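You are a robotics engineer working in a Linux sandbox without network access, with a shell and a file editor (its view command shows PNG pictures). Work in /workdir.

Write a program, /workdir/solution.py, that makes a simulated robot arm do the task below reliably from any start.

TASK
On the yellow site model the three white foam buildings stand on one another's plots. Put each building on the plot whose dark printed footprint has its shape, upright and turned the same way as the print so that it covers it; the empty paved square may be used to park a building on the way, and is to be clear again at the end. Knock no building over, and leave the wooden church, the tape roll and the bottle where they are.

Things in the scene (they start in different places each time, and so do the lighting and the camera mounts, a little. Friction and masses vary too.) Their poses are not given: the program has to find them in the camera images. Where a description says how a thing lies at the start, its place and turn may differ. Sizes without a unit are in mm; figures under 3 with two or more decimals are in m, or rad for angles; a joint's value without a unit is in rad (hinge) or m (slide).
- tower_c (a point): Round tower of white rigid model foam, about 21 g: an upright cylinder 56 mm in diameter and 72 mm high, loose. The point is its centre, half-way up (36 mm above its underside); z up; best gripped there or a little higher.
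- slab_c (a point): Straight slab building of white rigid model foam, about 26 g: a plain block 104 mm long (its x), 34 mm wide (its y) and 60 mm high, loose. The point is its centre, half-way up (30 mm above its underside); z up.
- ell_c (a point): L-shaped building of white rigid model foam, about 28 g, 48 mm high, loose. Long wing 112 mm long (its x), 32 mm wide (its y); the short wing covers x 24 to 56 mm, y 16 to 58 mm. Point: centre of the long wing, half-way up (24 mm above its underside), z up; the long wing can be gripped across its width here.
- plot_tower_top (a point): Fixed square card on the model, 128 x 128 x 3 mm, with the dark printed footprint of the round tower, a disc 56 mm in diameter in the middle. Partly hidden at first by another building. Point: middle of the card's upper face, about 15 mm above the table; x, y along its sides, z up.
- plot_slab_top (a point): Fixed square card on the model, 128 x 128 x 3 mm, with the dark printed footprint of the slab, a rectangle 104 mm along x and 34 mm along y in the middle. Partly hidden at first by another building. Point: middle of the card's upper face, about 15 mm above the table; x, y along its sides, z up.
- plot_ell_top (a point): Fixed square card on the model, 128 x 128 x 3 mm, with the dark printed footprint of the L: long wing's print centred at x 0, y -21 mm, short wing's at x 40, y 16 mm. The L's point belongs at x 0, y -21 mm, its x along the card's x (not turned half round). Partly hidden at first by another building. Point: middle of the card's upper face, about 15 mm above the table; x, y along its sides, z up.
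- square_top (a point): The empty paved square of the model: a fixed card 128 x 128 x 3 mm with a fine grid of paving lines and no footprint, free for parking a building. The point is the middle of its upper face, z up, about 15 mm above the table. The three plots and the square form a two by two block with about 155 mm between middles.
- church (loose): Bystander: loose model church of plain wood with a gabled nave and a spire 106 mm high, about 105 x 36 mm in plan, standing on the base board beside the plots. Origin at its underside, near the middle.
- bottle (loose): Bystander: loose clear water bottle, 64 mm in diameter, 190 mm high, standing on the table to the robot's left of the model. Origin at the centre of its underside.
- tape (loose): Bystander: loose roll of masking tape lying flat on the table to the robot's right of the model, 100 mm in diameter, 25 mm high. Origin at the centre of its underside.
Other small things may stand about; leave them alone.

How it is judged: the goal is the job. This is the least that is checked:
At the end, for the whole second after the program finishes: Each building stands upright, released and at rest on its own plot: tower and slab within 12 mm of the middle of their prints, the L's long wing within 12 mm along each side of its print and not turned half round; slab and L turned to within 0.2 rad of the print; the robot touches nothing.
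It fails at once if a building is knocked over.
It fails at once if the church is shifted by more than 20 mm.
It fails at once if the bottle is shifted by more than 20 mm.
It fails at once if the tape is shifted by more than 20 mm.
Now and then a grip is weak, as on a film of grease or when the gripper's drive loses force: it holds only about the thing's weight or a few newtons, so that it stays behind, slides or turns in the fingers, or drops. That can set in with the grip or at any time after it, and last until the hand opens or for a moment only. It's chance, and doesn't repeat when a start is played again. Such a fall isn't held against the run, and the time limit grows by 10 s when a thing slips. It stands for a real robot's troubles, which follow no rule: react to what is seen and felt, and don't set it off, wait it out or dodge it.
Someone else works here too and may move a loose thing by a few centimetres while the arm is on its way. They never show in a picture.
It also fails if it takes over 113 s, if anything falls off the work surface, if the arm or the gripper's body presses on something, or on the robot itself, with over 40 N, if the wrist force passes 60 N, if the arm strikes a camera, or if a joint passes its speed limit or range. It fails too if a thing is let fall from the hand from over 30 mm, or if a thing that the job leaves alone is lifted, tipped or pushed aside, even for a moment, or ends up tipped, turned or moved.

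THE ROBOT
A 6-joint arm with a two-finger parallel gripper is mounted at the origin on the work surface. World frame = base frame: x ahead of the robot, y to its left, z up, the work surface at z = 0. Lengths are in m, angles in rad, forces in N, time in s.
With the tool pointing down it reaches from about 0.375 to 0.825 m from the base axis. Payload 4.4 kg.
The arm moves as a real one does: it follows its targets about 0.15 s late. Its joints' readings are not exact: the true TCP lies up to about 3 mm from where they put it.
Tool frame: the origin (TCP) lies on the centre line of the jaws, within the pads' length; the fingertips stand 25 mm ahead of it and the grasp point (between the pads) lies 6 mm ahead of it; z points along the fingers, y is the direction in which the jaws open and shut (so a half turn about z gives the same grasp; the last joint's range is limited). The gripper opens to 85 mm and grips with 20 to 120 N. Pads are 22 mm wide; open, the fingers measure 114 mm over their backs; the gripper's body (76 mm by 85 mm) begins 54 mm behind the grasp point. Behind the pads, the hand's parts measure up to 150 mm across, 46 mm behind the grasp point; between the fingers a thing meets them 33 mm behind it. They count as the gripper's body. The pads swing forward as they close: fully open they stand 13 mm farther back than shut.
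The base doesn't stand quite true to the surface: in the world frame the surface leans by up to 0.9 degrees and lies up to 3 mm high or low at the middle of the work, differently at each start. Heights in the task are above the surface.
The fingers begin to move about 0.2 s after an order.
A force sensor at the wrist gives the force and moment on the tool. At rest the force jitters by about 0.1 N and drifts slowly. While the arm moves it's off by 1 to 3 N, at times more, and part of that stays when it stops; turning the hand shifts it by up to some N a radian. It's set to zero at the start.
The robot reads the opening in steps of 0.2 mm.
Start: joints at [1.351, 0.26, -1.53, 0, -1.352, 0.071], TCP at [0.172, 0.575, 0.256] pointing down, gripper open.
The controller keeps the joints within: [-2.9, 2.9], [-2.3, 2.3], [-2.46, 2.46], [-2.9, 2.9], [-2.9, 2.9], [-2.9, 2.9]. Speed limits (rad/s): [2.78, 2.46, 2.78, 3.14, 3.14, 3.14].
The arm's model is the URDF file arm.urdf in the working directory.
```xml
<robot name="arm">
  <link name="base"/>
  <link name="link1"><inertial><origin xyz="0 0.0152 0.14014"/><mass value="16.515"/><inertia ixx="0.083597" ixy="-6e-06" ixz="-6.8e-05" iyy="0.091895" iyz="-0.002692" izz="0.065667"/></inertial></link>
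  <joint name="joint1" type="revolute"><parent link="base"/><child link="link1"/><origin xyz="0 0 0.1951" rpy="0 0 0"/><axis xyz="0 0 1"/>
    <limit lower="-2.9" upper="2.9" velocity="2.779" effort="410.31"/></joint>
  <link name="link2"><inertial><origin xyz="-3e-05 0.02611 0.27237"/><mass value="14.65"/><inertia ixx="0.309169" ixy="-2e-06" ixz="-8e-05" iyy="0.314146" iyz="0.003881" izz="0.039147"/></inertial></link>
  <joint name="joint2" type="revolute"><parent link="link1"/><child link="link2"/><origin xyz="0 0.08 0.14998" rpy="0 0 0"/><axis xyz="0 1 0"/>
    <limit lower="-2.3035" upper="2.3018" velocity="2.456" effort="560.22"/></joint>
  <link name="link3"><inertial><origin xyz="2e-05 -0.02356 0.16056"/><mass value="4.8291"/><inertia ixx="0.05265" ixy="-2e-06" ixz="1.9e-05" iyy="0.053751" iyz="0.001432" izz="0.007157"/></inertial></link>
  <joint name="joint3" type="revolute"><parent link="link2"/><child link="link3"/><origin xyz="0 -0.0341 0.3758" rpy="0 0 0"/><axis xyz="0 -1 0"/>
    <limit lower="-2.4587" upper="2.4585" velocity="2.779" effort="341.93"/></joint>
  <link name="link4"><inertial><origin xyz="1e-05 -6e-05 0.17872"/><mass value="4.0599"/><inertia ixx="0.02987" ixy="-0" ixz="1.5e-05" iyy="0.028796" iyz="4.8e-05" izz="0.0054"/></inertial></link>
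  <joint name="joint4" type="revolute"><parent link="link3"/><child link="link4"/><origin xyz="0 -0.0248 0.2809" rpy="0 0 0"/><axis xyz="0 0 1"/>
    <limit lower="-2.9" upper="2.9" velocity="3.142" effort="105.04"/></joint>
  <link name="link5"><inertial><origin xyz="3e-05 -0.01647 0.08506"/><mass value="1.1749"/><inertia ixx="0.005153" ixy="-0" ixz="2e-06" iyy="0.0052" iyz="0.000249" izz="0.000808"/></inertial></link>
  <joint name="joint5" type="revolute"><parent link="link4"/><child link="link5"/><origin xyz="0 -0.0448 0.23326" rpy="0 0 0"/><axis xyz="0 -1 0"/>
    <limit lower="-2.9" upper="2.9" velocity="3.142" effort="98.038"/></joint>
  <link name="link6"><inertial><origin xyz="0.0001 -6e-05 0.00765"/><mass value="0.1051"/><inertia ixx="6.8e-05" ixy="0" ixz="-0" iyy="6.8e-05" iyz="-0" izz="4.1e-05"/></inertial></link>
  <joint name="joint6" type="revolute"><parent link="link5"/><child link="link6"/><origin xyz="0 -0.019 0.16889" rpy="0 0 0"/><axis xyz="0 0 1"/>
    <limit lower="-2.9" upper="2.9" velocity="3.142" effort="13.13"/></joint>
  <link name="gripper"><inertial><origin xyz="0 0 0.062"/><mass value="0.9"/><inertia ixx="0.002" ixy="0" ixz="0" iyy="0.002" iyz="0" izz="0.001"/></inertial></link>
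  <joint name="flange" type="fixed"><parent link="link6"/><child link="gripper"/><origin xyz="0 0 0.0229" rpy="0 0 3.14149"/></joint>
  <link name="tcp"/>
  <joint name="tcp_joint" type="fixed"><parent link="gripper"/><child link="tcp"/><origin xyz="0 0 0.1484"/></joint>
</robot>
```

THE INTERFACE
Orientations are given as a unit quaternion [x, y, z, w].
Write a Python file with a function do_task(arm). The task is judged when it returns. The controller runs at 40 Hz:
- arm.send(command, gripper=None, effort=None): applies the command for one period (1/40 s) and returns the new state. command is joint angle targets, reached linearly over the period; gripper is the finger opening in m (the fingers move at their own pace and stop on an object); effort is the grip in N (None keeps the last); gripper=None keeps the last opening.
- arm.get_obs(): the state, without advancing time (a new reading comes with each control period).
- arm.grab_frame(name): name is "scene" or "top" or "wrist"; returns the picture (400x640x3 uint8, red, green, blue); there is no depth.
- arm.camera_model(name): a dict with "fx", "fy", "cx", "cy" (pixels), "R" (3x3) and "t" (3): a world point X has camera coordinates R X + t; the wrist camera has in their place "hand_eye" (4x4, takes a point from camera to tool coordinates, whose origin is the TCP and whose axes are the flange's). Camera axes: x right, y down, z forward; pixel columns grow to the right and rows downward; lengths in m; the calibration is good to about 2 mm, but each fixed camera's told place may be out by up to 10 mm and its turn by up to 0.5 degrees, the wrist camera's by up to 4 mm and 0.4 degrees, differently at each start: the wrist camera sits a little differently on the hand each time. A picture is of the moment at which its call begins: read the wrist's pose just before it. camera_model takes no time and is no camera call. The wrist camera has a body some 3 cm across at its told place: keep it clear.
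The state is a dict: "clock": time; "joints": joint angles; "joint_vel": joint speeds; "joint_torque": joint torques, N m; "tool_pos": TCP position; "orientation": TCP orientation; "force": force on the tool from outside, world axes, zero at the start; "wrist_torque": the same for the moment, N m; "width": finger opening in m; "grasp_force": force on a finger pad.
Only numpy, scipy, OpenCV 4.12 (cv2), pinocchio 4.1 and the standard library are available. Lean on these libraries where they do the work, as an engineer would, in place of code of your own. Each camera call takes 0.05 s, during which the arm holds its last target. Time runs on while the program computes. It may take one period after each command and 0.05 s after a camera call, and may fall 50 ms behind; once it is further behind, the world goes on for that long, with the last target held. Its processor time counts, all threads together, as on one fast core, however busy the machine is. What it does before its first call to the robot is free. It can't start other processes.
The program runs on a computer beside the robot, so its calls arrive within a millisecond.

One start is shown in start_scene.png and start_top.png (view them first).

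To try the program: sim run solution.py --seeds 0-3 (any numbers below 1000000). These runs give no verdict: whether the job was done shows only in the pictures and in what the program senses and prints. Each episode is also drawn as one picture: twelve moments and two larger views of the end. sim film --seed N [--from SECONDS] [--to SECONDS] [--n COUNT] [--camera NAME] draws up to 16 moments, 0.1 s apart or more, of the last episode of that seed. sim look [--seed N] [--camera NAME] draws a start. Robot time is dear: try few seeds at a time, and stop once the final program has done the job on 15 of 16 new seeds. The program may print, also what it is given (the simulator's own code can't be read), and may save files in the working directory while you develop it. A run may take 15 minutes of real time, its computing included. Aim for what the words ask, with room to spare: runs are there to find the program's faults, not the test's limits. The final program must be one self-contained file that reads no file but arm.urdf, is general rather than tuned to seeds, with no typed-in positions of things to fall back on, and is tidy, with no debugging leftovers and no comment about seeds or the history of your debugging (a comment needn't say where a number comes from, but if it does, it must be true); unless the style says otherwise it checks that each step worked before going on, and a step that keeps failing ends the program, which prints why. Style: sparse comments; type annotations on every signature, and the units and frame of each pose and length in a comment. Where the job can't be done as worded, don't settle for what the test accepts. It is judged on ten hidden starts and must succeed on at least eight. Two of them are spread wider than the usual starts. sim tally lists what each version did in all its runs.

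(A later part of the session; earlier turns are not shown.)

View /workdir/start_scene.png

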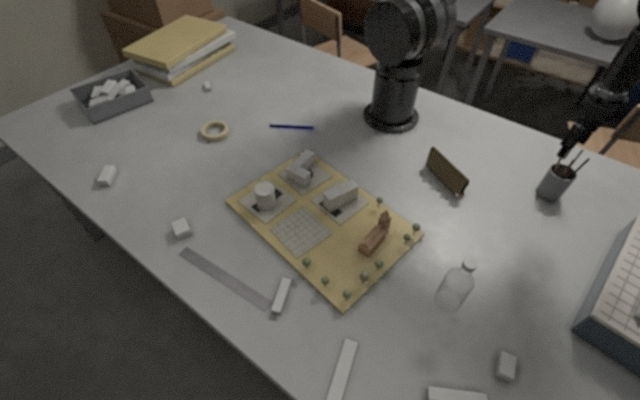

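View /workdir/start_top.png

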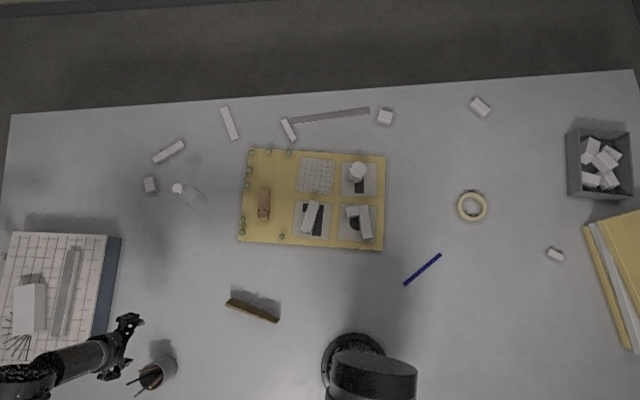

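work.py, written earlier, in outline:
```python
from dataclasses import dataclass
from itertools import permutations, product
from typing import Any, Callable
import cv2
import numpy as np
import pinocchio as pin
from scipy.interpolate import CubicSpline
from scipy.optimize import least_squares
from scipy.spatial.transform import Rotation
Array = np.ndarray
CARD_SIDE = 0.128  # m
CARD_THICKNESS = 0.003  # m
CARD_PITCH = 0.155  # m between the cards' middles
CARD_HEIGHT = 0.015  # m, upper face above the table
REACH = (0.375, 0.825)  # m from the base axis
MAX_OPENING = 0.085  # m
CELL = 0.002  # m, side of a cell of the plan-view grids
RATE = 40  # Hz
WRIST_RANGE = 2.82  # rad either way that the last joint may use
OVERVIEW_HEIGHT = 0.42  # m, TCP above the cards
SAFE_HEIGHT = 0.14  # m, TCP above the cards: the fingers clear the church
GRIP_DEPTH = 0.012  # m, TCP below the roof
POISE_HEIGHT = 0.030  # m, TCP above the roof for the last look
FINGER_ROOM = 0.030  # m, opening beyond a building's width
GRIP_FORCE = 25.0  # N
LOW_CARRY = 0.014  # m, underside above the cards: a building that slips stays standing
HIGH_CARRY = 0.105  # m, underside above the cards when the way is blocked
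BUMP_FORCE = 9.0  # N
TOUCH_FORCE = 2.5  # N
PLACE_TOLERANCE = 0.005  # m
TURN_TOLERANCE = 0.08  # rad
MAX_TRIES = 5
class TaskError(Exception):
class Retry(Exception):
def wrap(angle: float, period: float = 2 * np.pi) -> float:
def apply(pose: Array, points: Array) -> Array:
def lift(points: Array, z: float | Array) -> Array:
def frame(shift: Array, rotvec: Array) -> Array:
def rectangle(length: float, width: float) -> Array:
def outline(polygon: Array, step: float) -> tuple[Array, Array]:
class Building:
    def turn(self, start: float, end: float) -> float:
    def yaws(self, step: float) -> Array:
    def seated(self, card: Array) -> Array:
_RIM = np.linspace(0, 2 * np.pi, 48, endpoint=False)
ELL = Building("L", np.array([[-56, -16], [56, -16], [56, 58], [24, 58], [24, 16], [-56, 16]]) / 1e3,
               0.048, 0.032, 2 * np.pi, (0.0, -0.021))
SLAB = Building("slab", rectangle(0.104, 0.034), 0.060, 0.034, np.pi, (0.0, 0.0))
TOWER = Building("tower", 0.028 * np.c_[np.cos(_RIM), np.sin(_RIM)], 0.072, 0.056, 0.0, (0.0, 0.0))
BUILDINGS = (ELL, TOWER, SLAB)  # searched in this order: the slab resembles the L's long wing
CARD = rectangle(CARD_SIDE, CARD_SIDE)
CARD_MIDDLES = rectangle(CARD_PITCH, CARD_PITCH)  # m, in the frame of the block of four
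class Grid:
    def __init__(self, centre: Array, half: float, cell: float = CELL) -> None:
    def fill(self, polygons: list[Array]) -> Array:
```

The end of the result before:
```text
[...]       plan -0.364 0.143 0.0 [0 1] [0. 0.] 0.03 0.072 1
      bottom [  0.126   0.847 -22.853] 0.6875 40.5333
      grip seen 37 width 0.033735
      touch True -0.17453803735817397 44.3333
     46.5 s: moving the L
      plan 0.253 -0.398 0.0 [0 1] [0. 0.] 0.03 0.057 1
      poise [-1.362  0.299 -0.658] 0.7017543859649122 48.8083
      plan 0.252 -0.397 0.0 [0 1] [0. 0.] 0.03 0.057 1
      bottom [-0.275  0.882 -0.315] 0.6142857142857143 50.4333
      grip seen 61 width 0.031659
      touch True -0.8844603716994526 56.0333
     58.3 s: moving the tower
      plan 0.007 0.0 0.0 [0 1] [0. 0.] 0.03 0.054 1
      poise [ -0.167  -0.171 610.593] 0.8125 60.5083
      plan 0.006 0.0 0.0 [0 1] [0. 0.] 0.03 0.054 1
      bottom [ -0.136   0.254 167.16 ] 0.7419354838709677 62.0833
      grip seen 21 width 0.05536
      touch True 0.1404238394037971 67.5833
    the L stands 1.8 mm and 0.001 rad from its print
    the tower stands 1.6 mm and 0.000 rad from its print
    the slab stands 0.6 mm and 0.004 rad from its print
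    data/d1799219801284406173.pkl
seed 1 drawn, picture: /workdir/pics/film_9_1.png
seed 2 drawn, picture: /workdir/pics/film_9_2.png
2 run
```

```bash
cd /workdir; ls -la data; cat > tr.py <<'E'
import pickle,sys,numpy as np,pinocchio as pin
M=pin.buildModelFromUrdf("arm.urdf"); D=M.createData(); F=M.getFrameId("tcp")
r=pickle.load(open(sys.argv[1],'rb'));a,b=float(sys.argv[2]),float(sys.argv[3]);k=int(sys.argv[4]) if len(sys.argv)>4 else 1
np.set_printoptions(precision=1,suppress=True,linewidth=200,floatmode='fixed')
for c,g,o in [s for s in r['steps'] if a<=s[2]['clock']<=b][::k]:
    pin.framesForwardKinematics(M,D,c);p=D.oMf[F].translation
    print(f"{o['clock']:.3f} cmdz {p[2]*1e3:.1f} z {o['tool_pos'][2]*1e3:.1f} err",(o['tool_pos']-p)*1e3,'F',o['force'],f"g {g} w {o['width']*1e3:.1f} gf {o['grasp_force']:.1f}")
E
python3 tr.py data/d1799219747826825159.pkl 9.6 14 2;python3 tr.py data/d1799219747826825159.pkl 16 18; python3 -c "
import pickle,cv2,numpy as np
r=pickle.load(open('data/d1799219747826825159.pkl','rb'));print([(round(l[1],1),round(float(l[2]),2)) for l in r['log']])
f=[x[2][...,::-1] for x in r['frames']];print(len(f));f=[f[i] for i in (3,4,5,6,7,-3)]
cv2.imwrite('m.png',np.vstack([np.hstack(f[i:i+2]) for i in (0,2,4)]))"
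```

View /workdir/m.png

```text
total 115448
drwxr-xr-x 2 agent agent     4096 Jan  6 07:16 .
drwxr-xr-x 4 agent agent     4096 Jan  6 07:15 ..
-rw-r--r-- 1 agent agent 20330929 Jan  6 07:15 d1799219747826825159.pkl
-rw-r--r-- 1 agent agent 67108864 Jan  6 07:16 d1799219801284406173.pkl
-rw-r--r-- 1 agent agent  7688194 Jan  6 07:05 r1799219149553232039.pkl
-rw-r--r-- 1 agent agent  7688194 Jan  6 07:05 r1799219149732709388.pkl
-rw-r--r-- 1 agent agent  7688194 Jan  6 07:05 r1799219149755286227.pkl
-rw-r--r-- 1 agent agent  7688194 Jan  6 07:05 r1799219149866835880.pkl
9.600 cmdz 107.9 z 108.9 err [ 1.4 -0.7  1.0] F [-0.2  0.4  0.3] g None w 64.0 gf 0.0
9.650 cmdz 107.9 z 109.8 err [ 1.7 -0.2  1.9] F [-0.0 -0.2  0.2] g None w 64.0 gf 0.0
9.700 cmdz 107.9 z 110.4 err [1.8 0.2 2.5] F [-0.0  0.0  0.4] g None w 64.0 gf 0.0
9.750 cmdz 107.9 z 110.6 err [1.8 0.4 2.7] F [-0.2  0.1  0.5] g None w 64.0 gf 0.0
9.800 cmdz 107.9 z 110.4 err [1.6 0.4 2.6] F [-0.3 -0.1  0.4] g None w 64.0 gf 0.0
9.850 cmdz 107.9 z 110.2 err [1.4 0.4 2.4] F [-0.4 -0.0  0.1] g None w 64.0 gf 0.0
9.900 cmdz 107.9 z 110.1 err [1.2 0.3 2.2] F [-0.4 -0.1 -0.0] g None w 64.0 gf 0.0
9.950 cmdz 107.9 z 110.0 err [1.1 0.3 2.1] F [-0.5 -0.0 -0.0] g None w 64.0 gf 0.0
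10.000 cmdz 107.9 z 109.9 err [1.1 0.3 2.1] F [-0.3  0.0 -0.1] g None w 64.0 gf 0.0
10.050 cmdz 107.9 z 109.9 err [1.1 0.3 2.0] F [-0.3  0.1  0.1] g None w 64.0 gf 0.0
10.100 cmdz 107.9 z 109.9 err [1.1 0.3 2.0] F [-0.4  0.0 -0.1] g None w 64.0 gf 0.0
10.150 cmdz 107.9 z 109.8 err [1.1 0.3 2.0] F [-0.3  0.0  0.0] g None w 64.0 gf 0.0
10.200 cmdz 107.9 z 109.8 err [1.0 0.3 1.9] F [-0.2 -0.1  0.1] g None w 64.0 gf 0.0
10.250 cmdz 107.9 z 109.7 err [1.0 0.3 1.8] F [-0.2 -0.1  0.1] g None w 64.0 gf 0.0
10.300 cmdz 107.9 z 109.4 err [0.8 0.2 1.5] F [-0.0 -0.2  0.0] g None w 64.0 gf 0.0
10.350 cmdz 107.9 z 109.1 err [0.7 0.1 1.2] F [-0.2 -0.2  0.2] g None w 64.0 gf 0.0
10.450 cmdz 107.8 z 108.3 err [ 0.3 -0.1  0.5] F [-0.1  0.1  0.4] g None w 64.0 gf 0.0
10.500 cmdz 107.3 z 108.0 err [ 0.1 -0.1  0.6] F [-0.1  0.0  0.1] g None w 64.0 gf 0.0
10.550 cmdz 106.3 z 107.8 err [ 0.1 -0.2  1.5] F [-0.1  0.0  0.0] g None w 64.0 gf 0.0
10.600 cmdz 104.4 z 107.5 err [ 0.2 -0.1  3.1] F [0.1 0.0 0.1] g None w 64.0 gf 0.0
10.650 cmdz 101.8 z 107.0 err [ 0.5 -0.0  5.2] F [-0.1 -0.0  0.2] g None w 64.0 gf 0.0
10.700 cmdz 98.5 z 106.1 err [0.8 0.1 7.6] F [-0.2 -0.1  0.6] g None w 64.0 gf 0.0
10.750 cmdz 94.5 z 104.4 err [1.2 0.2 9.9] F [-0.1  0.2  0.1] g None w 64.0 gf 0.0
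10.800 cmdz 90.2 z 101.9 err [ 1.4  0.3 11.7] F [-0.5  0.5  0.3] g None w 64.0 gf 0.0
10.850 cmdz 85.8 z 98.5 err [ 1.4  0.2 12.8] F [-0.6  0.7  0.8] g None w 64.0 gf 0.0
10.900 cmdz 81.3 z 94.4 err [ 1.2  0.0 13.1] F [-0.1  0.3  0.8] g None w 64.0 gf 0.0
10.950 cmdz 77.2 z 89.7 err [ 0.8 -0.2 12.5] F [0.2 0.5 0.9] g None w 64.0 gf 0.0
11.000 cmdz 73.5 z 84.7 err [ 0.2 -0.4 11.1] F [-0.2 -0.7  0.2] g None w 64.0 gf 0.0
11.050 cmdz 70.5 z 79.8 err [-0.4 -0.5  9.2] F [-0.8  0.0  0.5] g None w 64.0 gf 0.0
11.100 cmdz 68.3 z 75.2 err [-0.9 -0.7  6.9] F [-0.5 -0.1  0.0] g None w 64.0 gf 0.0
11.150 cmdz 66.9 z 71.3 err [-1.4 -0.8  4.4] F [ 0.0 -0.1 -0.6] g None w 64.0 gf 0.0
11.200 cmdz 66.1 z 68.2 err [-1.6 -0.9  2.1] F [-0.4  0.1  0.0] g None w 64.0 gf 0.0
11.250 cmdz 65.9 z 66.1 err [-1.7 -1.0  0.2] F [-0.1 -0.0 -0.2] g None w 64.0 gf 0.0
11.300 cmdz 65.9 z 65.0 err [-1.6 -0.9 -0.9] F [-0.4  0.0 -0.4] g None w 64.0 gf 0.0
11.350 cmdz 65.9 z 64.8 err [-1.2 -0.7 -1.1] F [-0.0  0.1 -0.1] g None w 64.0 gf 0.0
11.400 cmdz 65.9 z 64.8 err [-0.9 -0.6 -1.1] F [ 0.1 -0.0 -0.0] g None w 64.0 gf 0.0
11.450 cmdz 65.9 z 64.7 err [-0.7 -0.5 -1.1] F [-0.0 -0.1  0.0] g None w 64.0 gf 0.0
11.500 cmdz 65.9 z 64.8 err [-0.7 -0.4 -1.1] F [-0.1 -0.1 -0.0] g None w 64.0 gf 0.0
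11.550 cmdz 65.9 z 64.7 err [-0.6 -0.4 -1.1] F [ 0.0 -0.1  0.1] g None w 64.0 gf 0.0
11.600 cmdz 65.9 z 64.8 err [-0.6 -0.4 -1.1] F [-0.1 -0.0  0.1] g None w 64.0 gf 0.0
11.650 cmdz 65.9 z 64.8 err [-0.6 -0.4 -1.1] F [-0.0 -0.1 -0.0] g None w 64.0 gf 0.0
11.700 cmdz 65.9 z 64.8 err [-0.6 -0.4 -1.1] F [-0.1 -0.2  0.1] g None w 64.0 gf 0.0
11.750 cmdz 65.9 z 64.8 err [-0.6 -0.4 -1.1] F [-0.0  0.0  0.1] g None w 64.0 gf 0.0
11.800 cmdz 65.9 z 64.8 err [-0.5 -0.4 -1.1] F [ 0.1 -0.4  0.0] g None w 64.0 gf 0.0
11.850 cmdz 65.9 z 65.0 err [-0.6 -0.1 -0.9] F [-0.3 -0.2  0.3] g None w 64.0 gf 0.0
11.950 cmdz 65.9 z 65.5 err [-0.3  0.1 -0.4] F [-0.1 -0.3  0.2] g 0.0 w 64.0 gf 0.0
12.000 cmdz 65.9 z 65.7 err [-0.2  0.2 -0.1] F [ 0.1 -0.5 -0.1] g 0.0 w 64.0 gf 0.0
12.050 cmdz 65.9 z 65.9 err [-0.1  0.3  0.0] F [-0.1 -0.3  0.1] g 0.0 w 64.0 gf 0.0
12.100 cmdz 65.9 z 66.0 err [-0.0  0.3  0.1] F [-0.0 -0.1 -0.1] g 0.0 w 64.0 gf 0.0
12.150 cmdz 65.9 z 66.0 err [-0.0  0.3  0.2] F [-0.1 -0.1 -0.2] g 0.0 w 61.6 gf 0.0
12.200 cmdz 65.9 z 66.0 err [0.0 0.3 0.2] F [-0.1 -0.1 -0.2] g 0.0 w 54.5 gf 0.0
12.250 cmdz 65.9 z 66.0 err [-0.0  0.3  0.2] F [ 0.0 -0.2 -0.0] g 0.0 w 47.1 gf 0.0
12.300 cmdz 65.9 z 66.0 err [-0.0  0.3  0.2] F [-0.1 -0.0  0.0] g 0.0 w 39.6 gf 0.0
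12.350 cmdz 65.9 z 66.1 err [0.1 0.3 0.2] F [2.8 0.7 4.4] g 0.0 w 33.7 gf 24.6
12.400 cmdz 65.9 z 66.1 err [0.1 0.3 0.2] F [ 1.5  0.8 12.8] g 0.0 w 33.7 gf 25.7
12.450 cmdz 65.9 z 66.1 err [0.1 0.3 0.2] F [ 1.5  0.8 12.2] g 0.0 w 33.7 gf 25.7
12.550 cmdz 66.0 z 66.1 err [0.1 0.3 0.1] F [ 1.4  0.8 12.1] g None w 33.7 gf 25.7
12.600 cmdz 67.0 z 66.1 err [ 0.1  0.3 -0.9] F [ 1.4  0.8 12.2] g None w 33.7 gf 25.7
12.650 cmdz 68.9 z 66.1 err [ 0.0  0.3 -2.7] F [0.9 0.5 5.0] g None w 33.7 gf 24.9
12.700 cmdz 71.5 z 66.3 err [ 0.1  0.4 -5.2] F [-0.3 -0.2  0.1] g None w 33.7 gf 24.9
12.750 cmdz 74.5 z 67.0 err [ 0.5  0.5 -7.5] F [-0.7 -0.5 -0.2] g None w 33.7 gf 24.9
12.800 cmdz 77.1 z 68.2 err [ 0.5  0.5 -8.9] F [ 0.3  0.1 -0.6] g None w 33.7 gf 24.9
12.850 cmdz 79.0 z 70.1 err [-0.7 -0.1 -9.0] F [-0.1  0.1 -0.5] g None w 33.7 gf 24.9
12.900 cmdz 79.9 z 72.4 err [-1.6 -0.5 -7.5] F [ 0.5  0.1 -0.4] g None w 33.7 gf 24.9
12.950 cmdz 80.1 z 74.9 err [-1.8 -0.6 -5.2] F [-0.1  0.2  0.3] g None w 33.7 gf 24.9
13.000 cmdz 80.1 z 77.1 err [-1.8 -0.6 -3.0] F [-0.2 -0.6  0.3] g None w 33.7 gf 24.9
13.050 cmdz 80.1 z 78.7 err [-1.7 -0.5 -1.4] F [-0.4  0.1  0.3] g None w 33.7 gf 24.9
13.100 cmdz 80.1 z 79.4 err [-1.7 -0.5 -0.7] F [-0.4  0.0 -0.2] g None w 33.7 gf 24.9
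13.200 cmdz 80.1 z 80.3 err [-1.1 -0.3  0.2] F [-0.4 -0.1 -0.1] g None w 33.7 gf 24.9
13.250 cmdz 80.1 z 80.8 err [-0.6  0.0  0.7] F [ 0.1  0.4 -0.1] g None w 33.7 gf 24.9
13.350 cmdz 80.1 z 81.7 err [0.1 0.5 1.6] F [ 0.2  0.1 -0.2] g None w 33.7 gf 24.9
13.400 cmdz 80.1 z 81.9 err [-0.3  0.5  1.8] F [-0.1 -0.1 -0.1] g None w 33.7 gf 24.9
13.450 cmdz 80.1 z 81.8 err [-1.2  0.3  1.7] F [-0.2 -0.3 -0.1] g None w 33.7 gf 24.9
13.550 cmdz 80.1 z 81.1 err [-2.2  0.3  1.0] F [-0.2  0.1 -0.1] g None w 33.7 gf 24.9
13.600 cmdz 80.1 z 80.7 err [-3.8  0.0  0.6] F [-0.3 -0.3 -0.4] g None w 33.7 gf 24.9
13.700 cmdz 80.0 z 80.2 err [-4.5  0.4  0.1] F [-0.4 -0.2 -0.9] g None w 33.7 gf 24.9
13.750 cmdz 80.0 z 80.0 err [-6.2  0.3  0.0] F [ 0.0  0.1 -0.2] g None w 33.7 gf 24.9
13.800 cmdz 80.0 z 79.9 err [-8.1  0.0 -0.0] F [-0.2 -0.4 -0.6] g None w 33.7 gf 24.9
13.900 cmdz 79.9 z 80.0 err [-7.5 -0.2  0.1] F [-0.0 -0.0 -0.3] g None w 33.7 gf 24.9
13.950 cmdz 79.9 z 80.0 err [-9.5 -1.0  0.1] F [-0.7  0.2 -0.4] g None w 33.7 gf 24.9
16.025 cmdz 78.9 z 79.4 err [-0.0  0.0  0.5] F [-0.7  0.1 -0.1] g None w 33.7 gf 24.9
16.100 cmdz 78.9 z 79.3 err [0.1 0.1 0.4] F [-0.7 -0.1 -0.2] g None w 33.7 gf 24.9
16.125 cmdz 78.7 z 79.2 err [0.1 0.0 0.5] F [-0.8 -0.1 -0.3] g None w 33.7 gf 24.9
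16.150 cmdz 78.2 z 79.1 err [0.1 0.0 0.9] F [-0.6 -0.0 -0.3] g None w 33.7 gf 24.9
16.175 cmdz 77.5 z 79.1 err [0.1 0.0 1.6] F [-0.8 -0.1 -0.2] g None w 33.7 gf 24.9
16.200 cmdz 76.6 z 79.0 err [0.1 0.0 2.5] F [-0.9 -0.0 -0.3] g None w 33.7 gf 24.9
16.225 cmdz 75.4 z 79.0 err [ 0.0 -0.0  3.6] F [-0.9  0.0 -0.1] g None w 33.7 gf 24.9
16.250 cmdz 74.1 z 78.9 err [ 0.0 -0.0  4.8] F [-0.7  0.0 -0.3] g None w 33.7 gf 24.9
16.275 cmdz 72.7 z 78.6 err [-0.1 -0.1  5.9] F [-0.5  0.2 -0.1] g None w 33.7 gf 24.9
16.300 cmdz 71.4 z 78.3 err [-0.2 -0.1  6.9] F [-0.6  0.3 -0.0] g None w 33.7 gf 24.9
16.325 cmdz 70.2 z 77.9 err [-0.4 -0.2  7.7] F [-0.3  0.3  0.1] g None w 33.7 gf 24.9
16.350 cmdz 69.2 z 77.3 err [-0.6 -0.3  8.0] F [-0.7 -0.2 -0.0] g None w 33.7 gf 24.9
16.375 cmdz 68.5 z 76.5 err [-0.7 -0.3  8.0] F [-1.3 -0.4  0.2] g None w 33.7 gf 24.9
16.400 cmdz 68.1 z 75.6 err [-0.4 -0.2  7.5] F [-0.7  0.0  0.0] g None w 33.7 gf 24.9
16.425 cmdz 67.9 z 74.5 err [0.1 0.0 6.6] F [-0.2 -0.2 -0.1] g None w 33.7 gf 24.9
16.450 cmdz 67.9 z 73.4 err [0.5 0.2 5.5] F [-0.2  0.3 -0.3] g None w 33.7 gf 24.9
16.475 cmdz 67.9 z 72.3 err [0.7 0.3 4.4] F [-0.6  0.2 -0.7] g None w 33.7 gf 24.9
16.500 cmdz 67.9 z 71.2 err [0.7 0.3 3.3] F [-0.5 -0.1 -0.6] g None w 33.7 gf 24.9
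16.525 cmdz 67.9 z 70.2 err [0.7 0.3 2.4] F [-0.7  0.0 -0.9] g None w 33.7 gf 24.9
16.550 cmdz 67.9 z 69.4 err [0.6 0.2 1.5] F [-0.7  0.1 -0.7] g None w 33.7 gf 24.9
16.575 cmdz 67.9 z 68.7 err [0.6 0.2 0.8] F [-0.5  0.2 -0.7] g None w 33.7 gf 24.9
16.600 cmdz 67.9 z 68.2 err [0.6 0.2 0.3] F [-0.6  0.1 -0.7] g None w 33.7 gf 24.9
16.625 cmdz 67.7 z 67.9 err [0.6 0.2 0.2] F [-0.5  0.1 -0.5] g None w 33.7 gf 24.9
16.650 cmdz 67.5 z 67.8 err [0.7 0.3 0.3] F [-0.6  0.1 -0.4] g None w 33.7 gf 24.9
16.675 cmdz 67.3 z 67.8 err [0.8 0.3 0.5] F [-0.7  0.1 -0.1] g None w 33.7 gf 24.9
16.700 cmdz 67.1 z 67.8 err [0.9 0.4 0.7] F [-0.7  0.1 -0.2] g None w 33.7 gf 24.9
16.725 cmdz 66.9 z 67.8 err [1.1 0.4 0.9] F [-0.7  0.3 -0.1] g None w 33.7 gf 24.9
16.750 cmdz 66.7 z 67.8 err [1.2 0.5 1.0] F [-0.8  0.1 -0.0] g None w 33.7 gf 24.9
16.775 cmdz 66.5 z 67.8 err [1.4 0.6 1.2] F [-0.5 -0.0 -0.2] g None w 33.7 gf 24.9
16.800 cmdz 66.3 z 67.8 err [1.5 0.6 1.4] F [-0.6 -0.0 -0.2] g None w 33.7 gf 24.9
16.825 cmdz 66.1 z 67.8 err [1.6 0.7 1.6] F [-0.6  0.0 -0.4] g None w 33.7 gf 24.9
16.850 cmdz 65.9 z 67.7 err [1.8 0.7 1.8] F [-0.3  0.2 -0.2] g None w 33.7 gf 24.9
16.875 cmdz 65.7 z 67.7 err [1.8 0.7 1.9] F [-0.5  0.1 -0.2] g None w 33.7 gf 24.9
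16.900 cmdz 65.6 z 67.5 err [1.7 0.7 1.9] F [-0.2  0.1 -0.2] g None w 33.7 gf 24.9
16.925 cmdz 65.4 z 67.3 err [1.5 0.6 1.9] F [-0.3  0.1 -0.1] g None w 33.7 gf 24.9
16.950 cmdz 65.2 z 67.0 err [1.3 0.5 1.9] F [-0.7 -0.1  0.1] g None w 33.7 gf 24.9
16.975 cmdz 65.0 z 66.8 err [1.1 0.4 1.8] F [-0.7 -0.1 -0.2] g None w 33.7 gf 24.9
17.000 cmdz 64.8 z 66.5 err [0.9 0.4 1.7] F [-0.6  0.0 -0.0] g None w 33.7 gf 24.9
17.025 cmdz 64.6 z 66.3 err [0.7 0.3 1.7] F [-0.7 -0.0 -0.2] g None w 33.7 gf 24.9
17.050 cmdz 64.4 z 66.1 err [0.5 0.2 1.7] F [-0.6 -0.0 -0.3] g None w 33.7 gf 24.9
17.075 cmdz 64.2 z 65.9 err [0.4 0.2 1.7] F [-0.6 -0.2 -0.5] g None w 33.7 gf 24.9
17.100 cmdz 64.0 z 65.8 err [0.4 0.1 1.8] F [-0.6  0.1 -0.3] g None w 33.7 gf 24.9
17.125 cmdz 63.8 z 65.7 err [0.4 0.1 1.9] F [-0.6  0.2 -0.2] g None w 33.7 gf 24.9
17.150 cmdz 63.6 z 65.6 err [0.4 0.2 2.0] F [-0.4  0.2 -0.3] g None w 33.7 gf 24.9
17.175 cmdz 63.4 z 65.6 err [0.5 0.2 2.1] F [-0.5  0.2 -0.4] g None w 33.7 gf 24.9
17.200 cmdz 63.2 z 65.5 err [0.6 0.2 2.3] F [-0.5  0.1 -0.4] g None w 33.7 gf 24.9
17.225 cmdz 63.0 z 65.5 err [0.7 0.3 2.5] F [-0.6  0.2 -0.5] g None w 33.7 gf 24.9
17.250 cmdz 62.8 z 65.5 err [0.8 0.3 2.7] F [-0.4  0.2 -0.2] g None w 33.7 gf 24.9
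17.275 cmdz 62.6 z 65.4 err [0.9 0.3 2.8] F [-0.6  0.1 -0.0] g None w 33.7 gf 24.9
17.300 cmdz 62.4 z 65.2 err [0.9 0.3 2.8] F [-0.6  0.1 -0.2] g None w 33.7 gf 24.9
17.325 cmdz 62.2 z 65.0 err [0.9 0.4 2.7] F [-0.5 -0.0 -0.5] g None w 33.7 gf 24.9
17.350 cmdz 62.1 z 64.7 err [0.8 0.3 2.7] F [-0.4 -0.0 -0.6] g None w 33.7 gf 24.9
17.375 cmdz 61.9 z 64.4 err [0.8 0.3 2.5] F [-0.5 -0.1 -0.6] g None w 33.7 gf 24.9
17.400 cmdz 61.7 z 64.0 err [0.8 0.3 2.4] F [ 1.4  0.1 10.9] g None w 33.7 gf 26.2
17.425 cmdz 64.0 z 63.9 err [ 0.0  0.0 -0.1] F [-6.2 -1.6 45.9] g None w 33.7 gf 30.6
17.450 cmdz 64.0 z 63.8 err [ 0.0 -0.0 -0.2] F [-3.7  0.3 66.0] g 0.064 w 33.7 gf 33.3
17.475 cmdz 64.0 z 63.8 err [ 0.0 -0.0 -0.2] F [-5.0 -0.5 64.0] g 0.064 w 33.7 gf 33.0
17.500 cmdz 64.0 z 63.8 err [ 0.0 -0.0 -0.2] F [-4.7 -0.3 64.7] g 0.064 w 33.7 gf 33.0
[(13.1, 0.0), (13.3, 0.0), (13.4, 0.0), (13.6, 0.0), (13.8, 0.0), (14.0, 0.0), (14.2, 0.03), (14.3, 0.08), (14.5, 0.05), (14.7, 0.05), (14.8, 0.05), (15.0, 0.19), (15.2, 0.27), (15.4, 0.24), (15.6, 0.35), (15.6, 0.32), (15.8, 0.22), (15.9, 0.22), (16.0, 0.24)]
26
```

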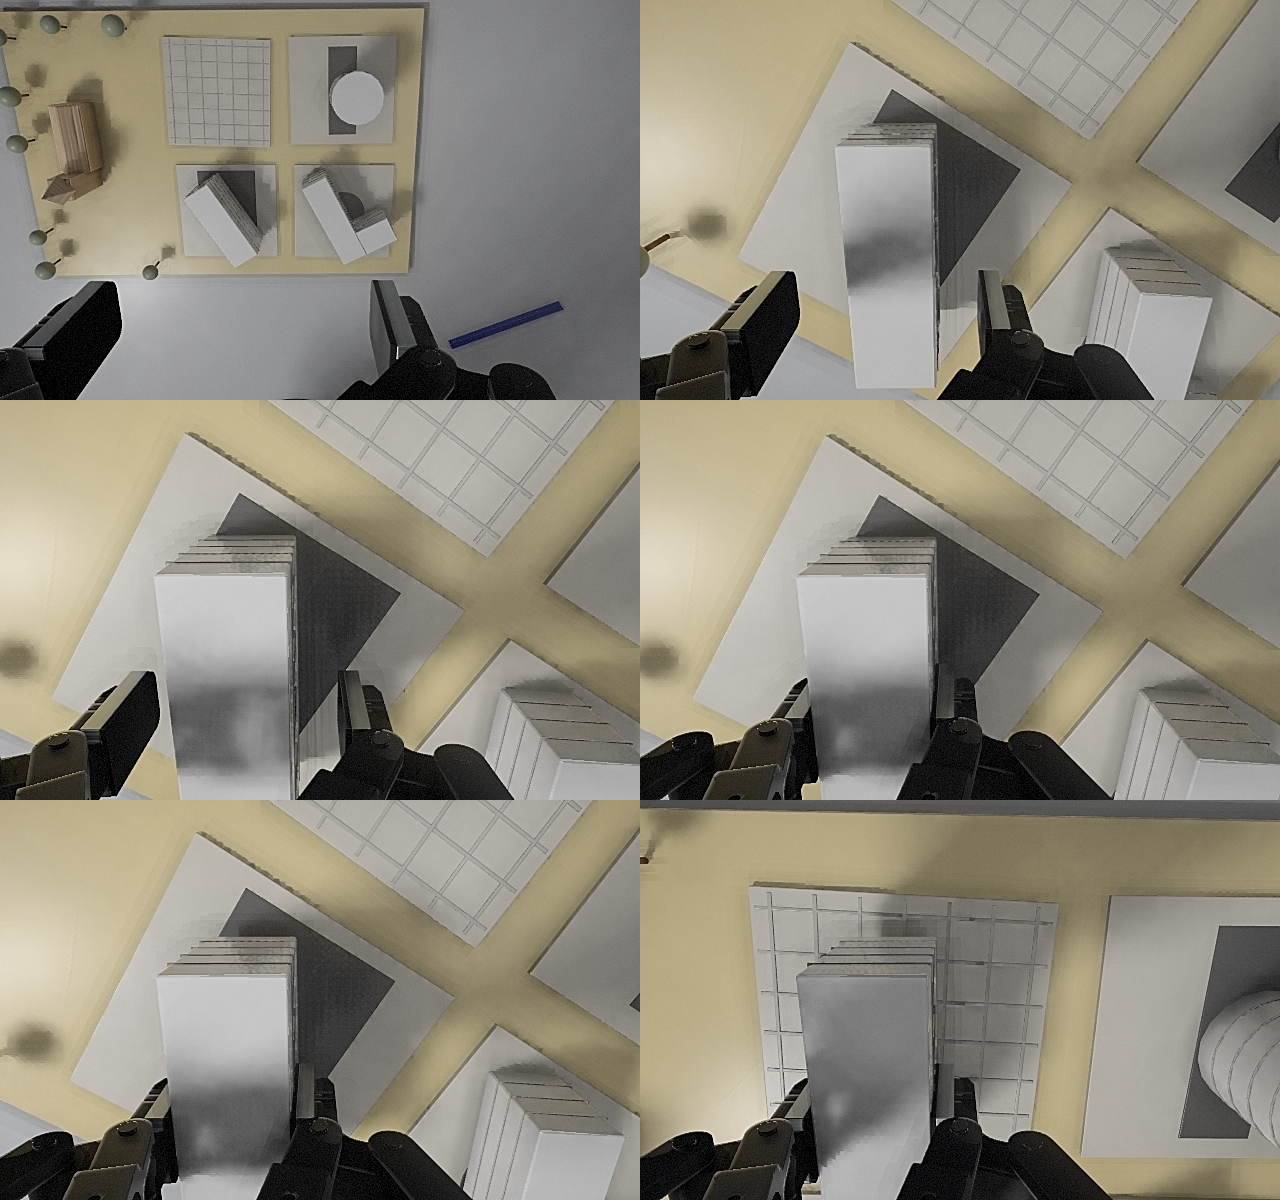

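```bash
cd /workdir; cat > t3.py <<'E'
import pickle,cv2,numpy as np,io
from work import View
r=pickle.load(open('data/d1799219747826825159.pkl','rb'))
f=[x[2] for x in r['frames']];f=[f[i] for i in (4,6,15,-3)]
# salvage frames from the truncated dump
b=open('data/d1799219801284406173.pkl','rb').read();import re
key=b'B'+(768000).to_bytes(4,'little');idx=[m.end() for m in re.finditer(re.escape(key),b)]
g=[np.frombuffer(b[i:i+768000],np.uint8).reshape(400,640,3) for i in idx if i+768000<len(b)];print(len(g))
f+=[g[i] for i in (6,20,44,75)]
rows=[]
for im in f:
    v=View(im,dict(fx=1,fy=1,cx=1,cy=1),np.eye(4))
    rows.append(np.hstack([im[100:,80:480,::-1],cv2.cvtColor(np.uint8(np.clip(v.yellow*1200+80,0,255))[100:,80:480],8)]))
cv2.imwrite('m.png',np.vstack([np.hstack(rows[i:i+2]) for i in range(0,8,2)]))
E
python3 t3.py
```

View /workdir/m.png

```text
85
```

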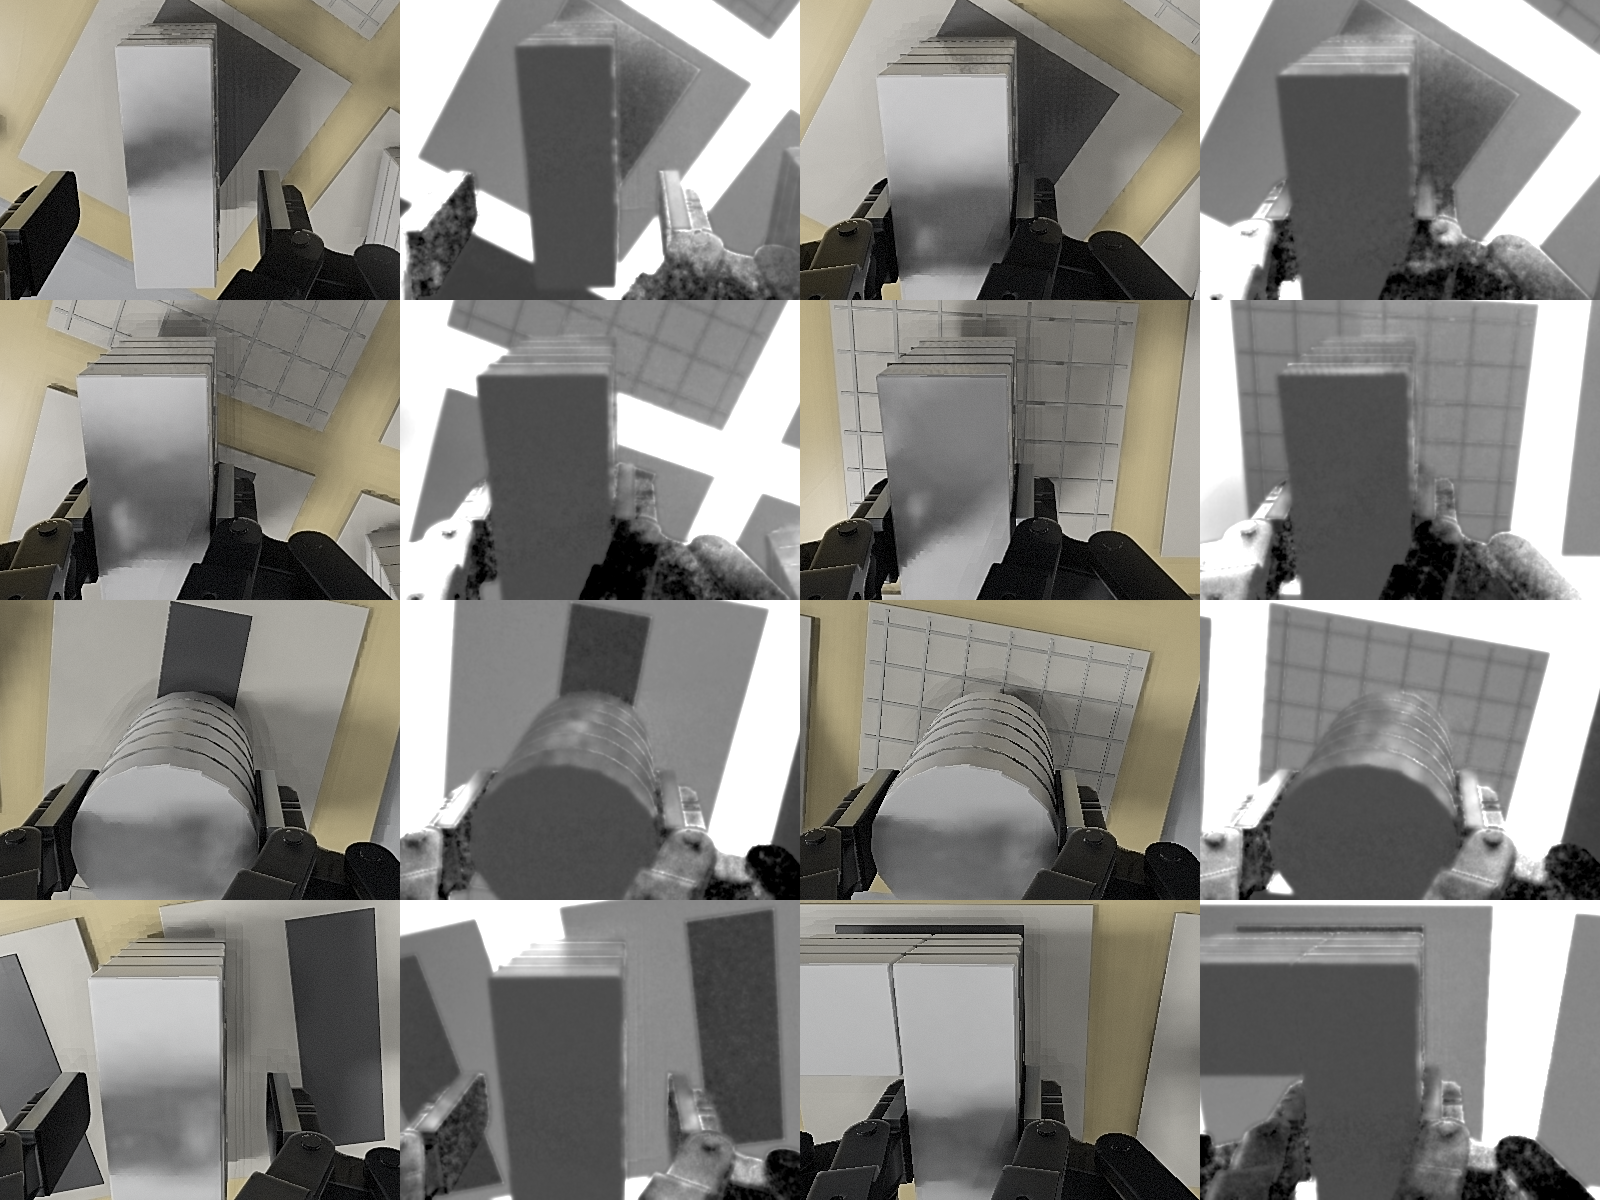

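```bash
cd /workdir; cat > t4.py <<'E'
import pickle,glob,re,sys
import work
from work import *
work.DBG=lambda *a:None
def toolf(o): return frame(o['tool_pos'],Rotation.from_quat(o['orientation']).as_rotvec())
np.set_printoptions(precision=1,suppress=True,linewidth=200)
r=pickle.load(open('data/d1799219747826825159.pkl','rb'));m=pickle.load(open(sorted(glob.glob('data/r*'))[0],'rb'))[2]['model']
fr=r['frames'];he=m['hand_eye'];site=frame([.48,.11,CARD_HEIGHT],[0,0,0])
tools=[toolf(x[1]) for x in fr[1:4]]
vs=[View(x[2],m,np.linalg.inv(site)@t@he) for x,t in zip(fr[1:4],tools)]
for v in vs:v.hide_fingers(he,.085)
site,he,cards=calibrate(vs,tools,site,he,find_cards(vs[2],np.array([0,0,.1746])))
P={ELL:[-0.05,-0.089,3.801],TOWER:[.1,-.084,0],SLAB:[-0.076,0.044,0.733]}
b=open('data/d1799219801284406173.pkl','rb').read()
key=b'B'+(768000).to_bytes(4,'little');idx=[x.end() for x in re.finditer(re.escape(key),b)]
g=[np.frombuffer(b[i:i+768000],np.uint8).reshape(400,640,3) for i in idx if i+768000<len(b)]
for K in (2,6,10,16):
    print('K',K)
    def mk(im,cam,w,h):
        v=View(im,m,cam);v.hide_fingers(h,w);v.white=(v.bright-K*v.yellow)*4/(K+2);return v
    V=[mk(x[2],np.linalg.inv(site)@toolf(x[1])@he,x[1]['width'],he) for x in fr[1:]]
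    for B in BUILDINGS:
        out=[]
        for v in V[:5]:
            p,s=fit_roof([v],B,np.array(P[B]))
            if s: out.append(f"{((p-P[B])*1e3)[:2]} {s:.2f}")
        print(B.name,*out,'|',[round(search([(V[2].plan(V[2].white,G,B.height),V[2].plan(V[2].clear,G,B.height),0.)],G,[B.polygon],np.array([P[B][2]]),.03,np.linalg.norm(G.points-P[B][:2],axis=2)<.01)[1],2) for G in [Grid(np.zeros(2),.3)]])
    def series(B,pose,V):
        pts,n=outline(B.polygon,.002);roof=lift(apply(pose,pts),B.height);n=apply(np.array([0,0,pose[2]]),n);res=[]
        for i,v in enumerate(V):
            v.camera=V[0].camera;px,_,_,ok=v.edges(v.white,roof,n,12,.012)
            if i==0:p0,seen=px,ok
            res.append(int(100*((np.linalg.norm(px-p0,axis=1)>3.5)|~ok)[seen].mean()))
        print('  ',B.name,seen.sum(),res)
    series(SLAB,np.array(P[SLAB]),V[5:])
    he2=m['hand_eye']@frame([.0004,-.0033,-.0003],[-.0015,-.0016,0])
    for B,a,c in ((TOWER,6,24),(SLAB,29,42),(SLAB,45,56),(ELL,59,76)):
        cam=frame([0,0,B.height-.012],[0,0,0])@np.diag([1.,-1,-1,1])@he2
        series(B,np.zeros(3),[mk(im,cam,B.width,he2) for im in g[a:c]])
t=[cv2.putText(cv2.resize(im[...,::-1],(160,100)),str(i),(2,12),0,.4,(0,0,255)) for i,im in enumerate(g)]+[np.zeros((100,160,3),np.uint8)]*5
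cv2.imwrite('m.png',np.vstack([np.hstack(t[i:i+10]) for i in range(0,90,10)]))
E
python3 t4.py
```

View /workdir/m.png

```text
K 2
L [-0.6  0.3] 0.85 [-0.4 -0.6] 0.96 [-0.  -0.4] 1.00 | [0.83]
tower [-0.8  0.4] 1.00 [-1.8 -0.6] 0.94 [-0.3 -0.2] 1.00 | [0.86]
slab [0.4 0.1] 1.00 [-0.5 -0.7] 0.99 [ 0.3 -0.2] 1.00 [0.2 0.4] 0.75 [-0.6  0.5] 0.92 | [0.79]
   slab 37 [0, 0, 0, 0, 0, 0, 0, 5, 10, 2, 5, 2, 13, 21, 24, 21, 29, 24, 21, 21]
   tower 21 [0, 0, 4, 4, 4, 4, 4, 4, 4, 4, 4, 4, 4, 4, 4, 4, 4, 4]
   slab 37 [0, 5, 5, 5, 5, 5, 5, 5, 2, 8, 5, 78, 78]
   slab 37 [0, 0, 0, 0, 0, 0, 0, 8, 0, 0, 86]
   L 61 [0, 0, 0, 0, 1, 0, 0, 0, 4, 4, 6, 4, 3, 4, 4, 4, 4]
K 6
L [-0.6  0.3] 0.86 [-0.4 -0.6] 0.96 [-0.  -0.5] 0.98 | [0.8]
tower [-0.8  0.3] 1.00 [-1.5 -0.8] 0.94 [-0.3 -0.2] 1.00 | [0.81]
slab [0.4 0.1] 0.99 [-0.4 -0.6] 0.97 [ 0.3 -0.3] 0.99 [0.2 0.4] 0.84 [-0.5  0.5] 0.90 | [0.76]
   slab 37 [0, 0, 0, 2, 2, 0, 2, 0, 2, 2, 0, 0, 5, 5, 5, 5, 5, 5, 5, 5]
   tower 21 [0, 0, 0, 0, 0, 0, 0, 0, 0, 0, 0, 0, 0, 0, 0, 0, 0, 0]
   slab 37 [0, 2, 2, 2, 5, 5, 5, 8, 8, 13, 8, 75, 75]
   slab 37 [0, 0, 0, 0, 0, 0, 0, 0, 2, 2, 83]
   L 61 [0, 0, 0, 0, 0, 0, 0, 0, 0, 0, 3, 0, 0, 4, 0, 0, 0]
K 10
L [-0.5  0.3] 0.87 [-0.4 -0.6] 0.94 [-0.  -0.5] 0.98 | [0.78]
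tower [-0.7  0.3] 1.00 [-1.7 -1.2] 0.94 [-0.3 -0.2] 1.00 | [0.79]
slab [0.4 0.1] 0.98 [-0.3 -0.6] 0.97 [ 0.3 -0.3] 0.99 [0.2 0.4] 0.74 [-0.4  0.6] 0.88 | [0.74]
   slab 37 [0, 0, 0, 0, 0, 0, 0, 2, 2, 2, 2, 5, 16, 13, 16, 18, 18, 13, 13, 18]
   tower 21 [0, 0, 0, 0, 0, 0, 0, 0, 0, 0, 0, 0, 0, 0, 0, 0, 0, 0]
   slab 37 [0, 0, 0, 0, 2, 5, 5, 5, 8, 10, 13, 75, 78]
   slab 37 [0, 0, 0, 0, 0, 0, 0, 0, 0, 0, 81]
   L 61 [0, 0, 1, 0, 1, 0, 4, 3, 1, 1, 1, 1, 1, 1, 1, 1, 1]
K 16
L [-0.5  0.3] 0.86 [-0.4 -0.6] 0.96 [-0.  -0.5] 0.98 | [0.76]
tower [-0.7  0.2] 1.00 [-1.6 -1.3] 1.00 [-0.3 -0.2] 1.00 | [0.76]
slab [0.4 0.1] 0.98 [-0.2 -0.6] 0.96 [ 0.3 -0.3] 0.99 [0.2 0.4] 0.75 [-0.3  0.6] 0.88 | [0.73]
   slab 37 [0, 0, 0, 0, 0, 0, 0, 0, 0, 0, 2, 2, 8, 8, 8, 10, 5, 5, 5, 8]
   tower 21 [0, 0, 0, 0, 0, 0, 0, 0, 0, 0, 0, 0, 0, 0, 0, 0, 0, 0]
   slab 37 [0, 0, 0, 0, 0, 5, 5, 0, 5, 16, 16, 78, 83]
   slab 37 [0, 2, 0, 0, 0, 0, 0, 0, 0, 0, 70]
   L 61 [0, 0, 0, 4, 3, 0, 6, 11, 9, 3, 3, 1, 1, 1, 1, 0, 0]
```

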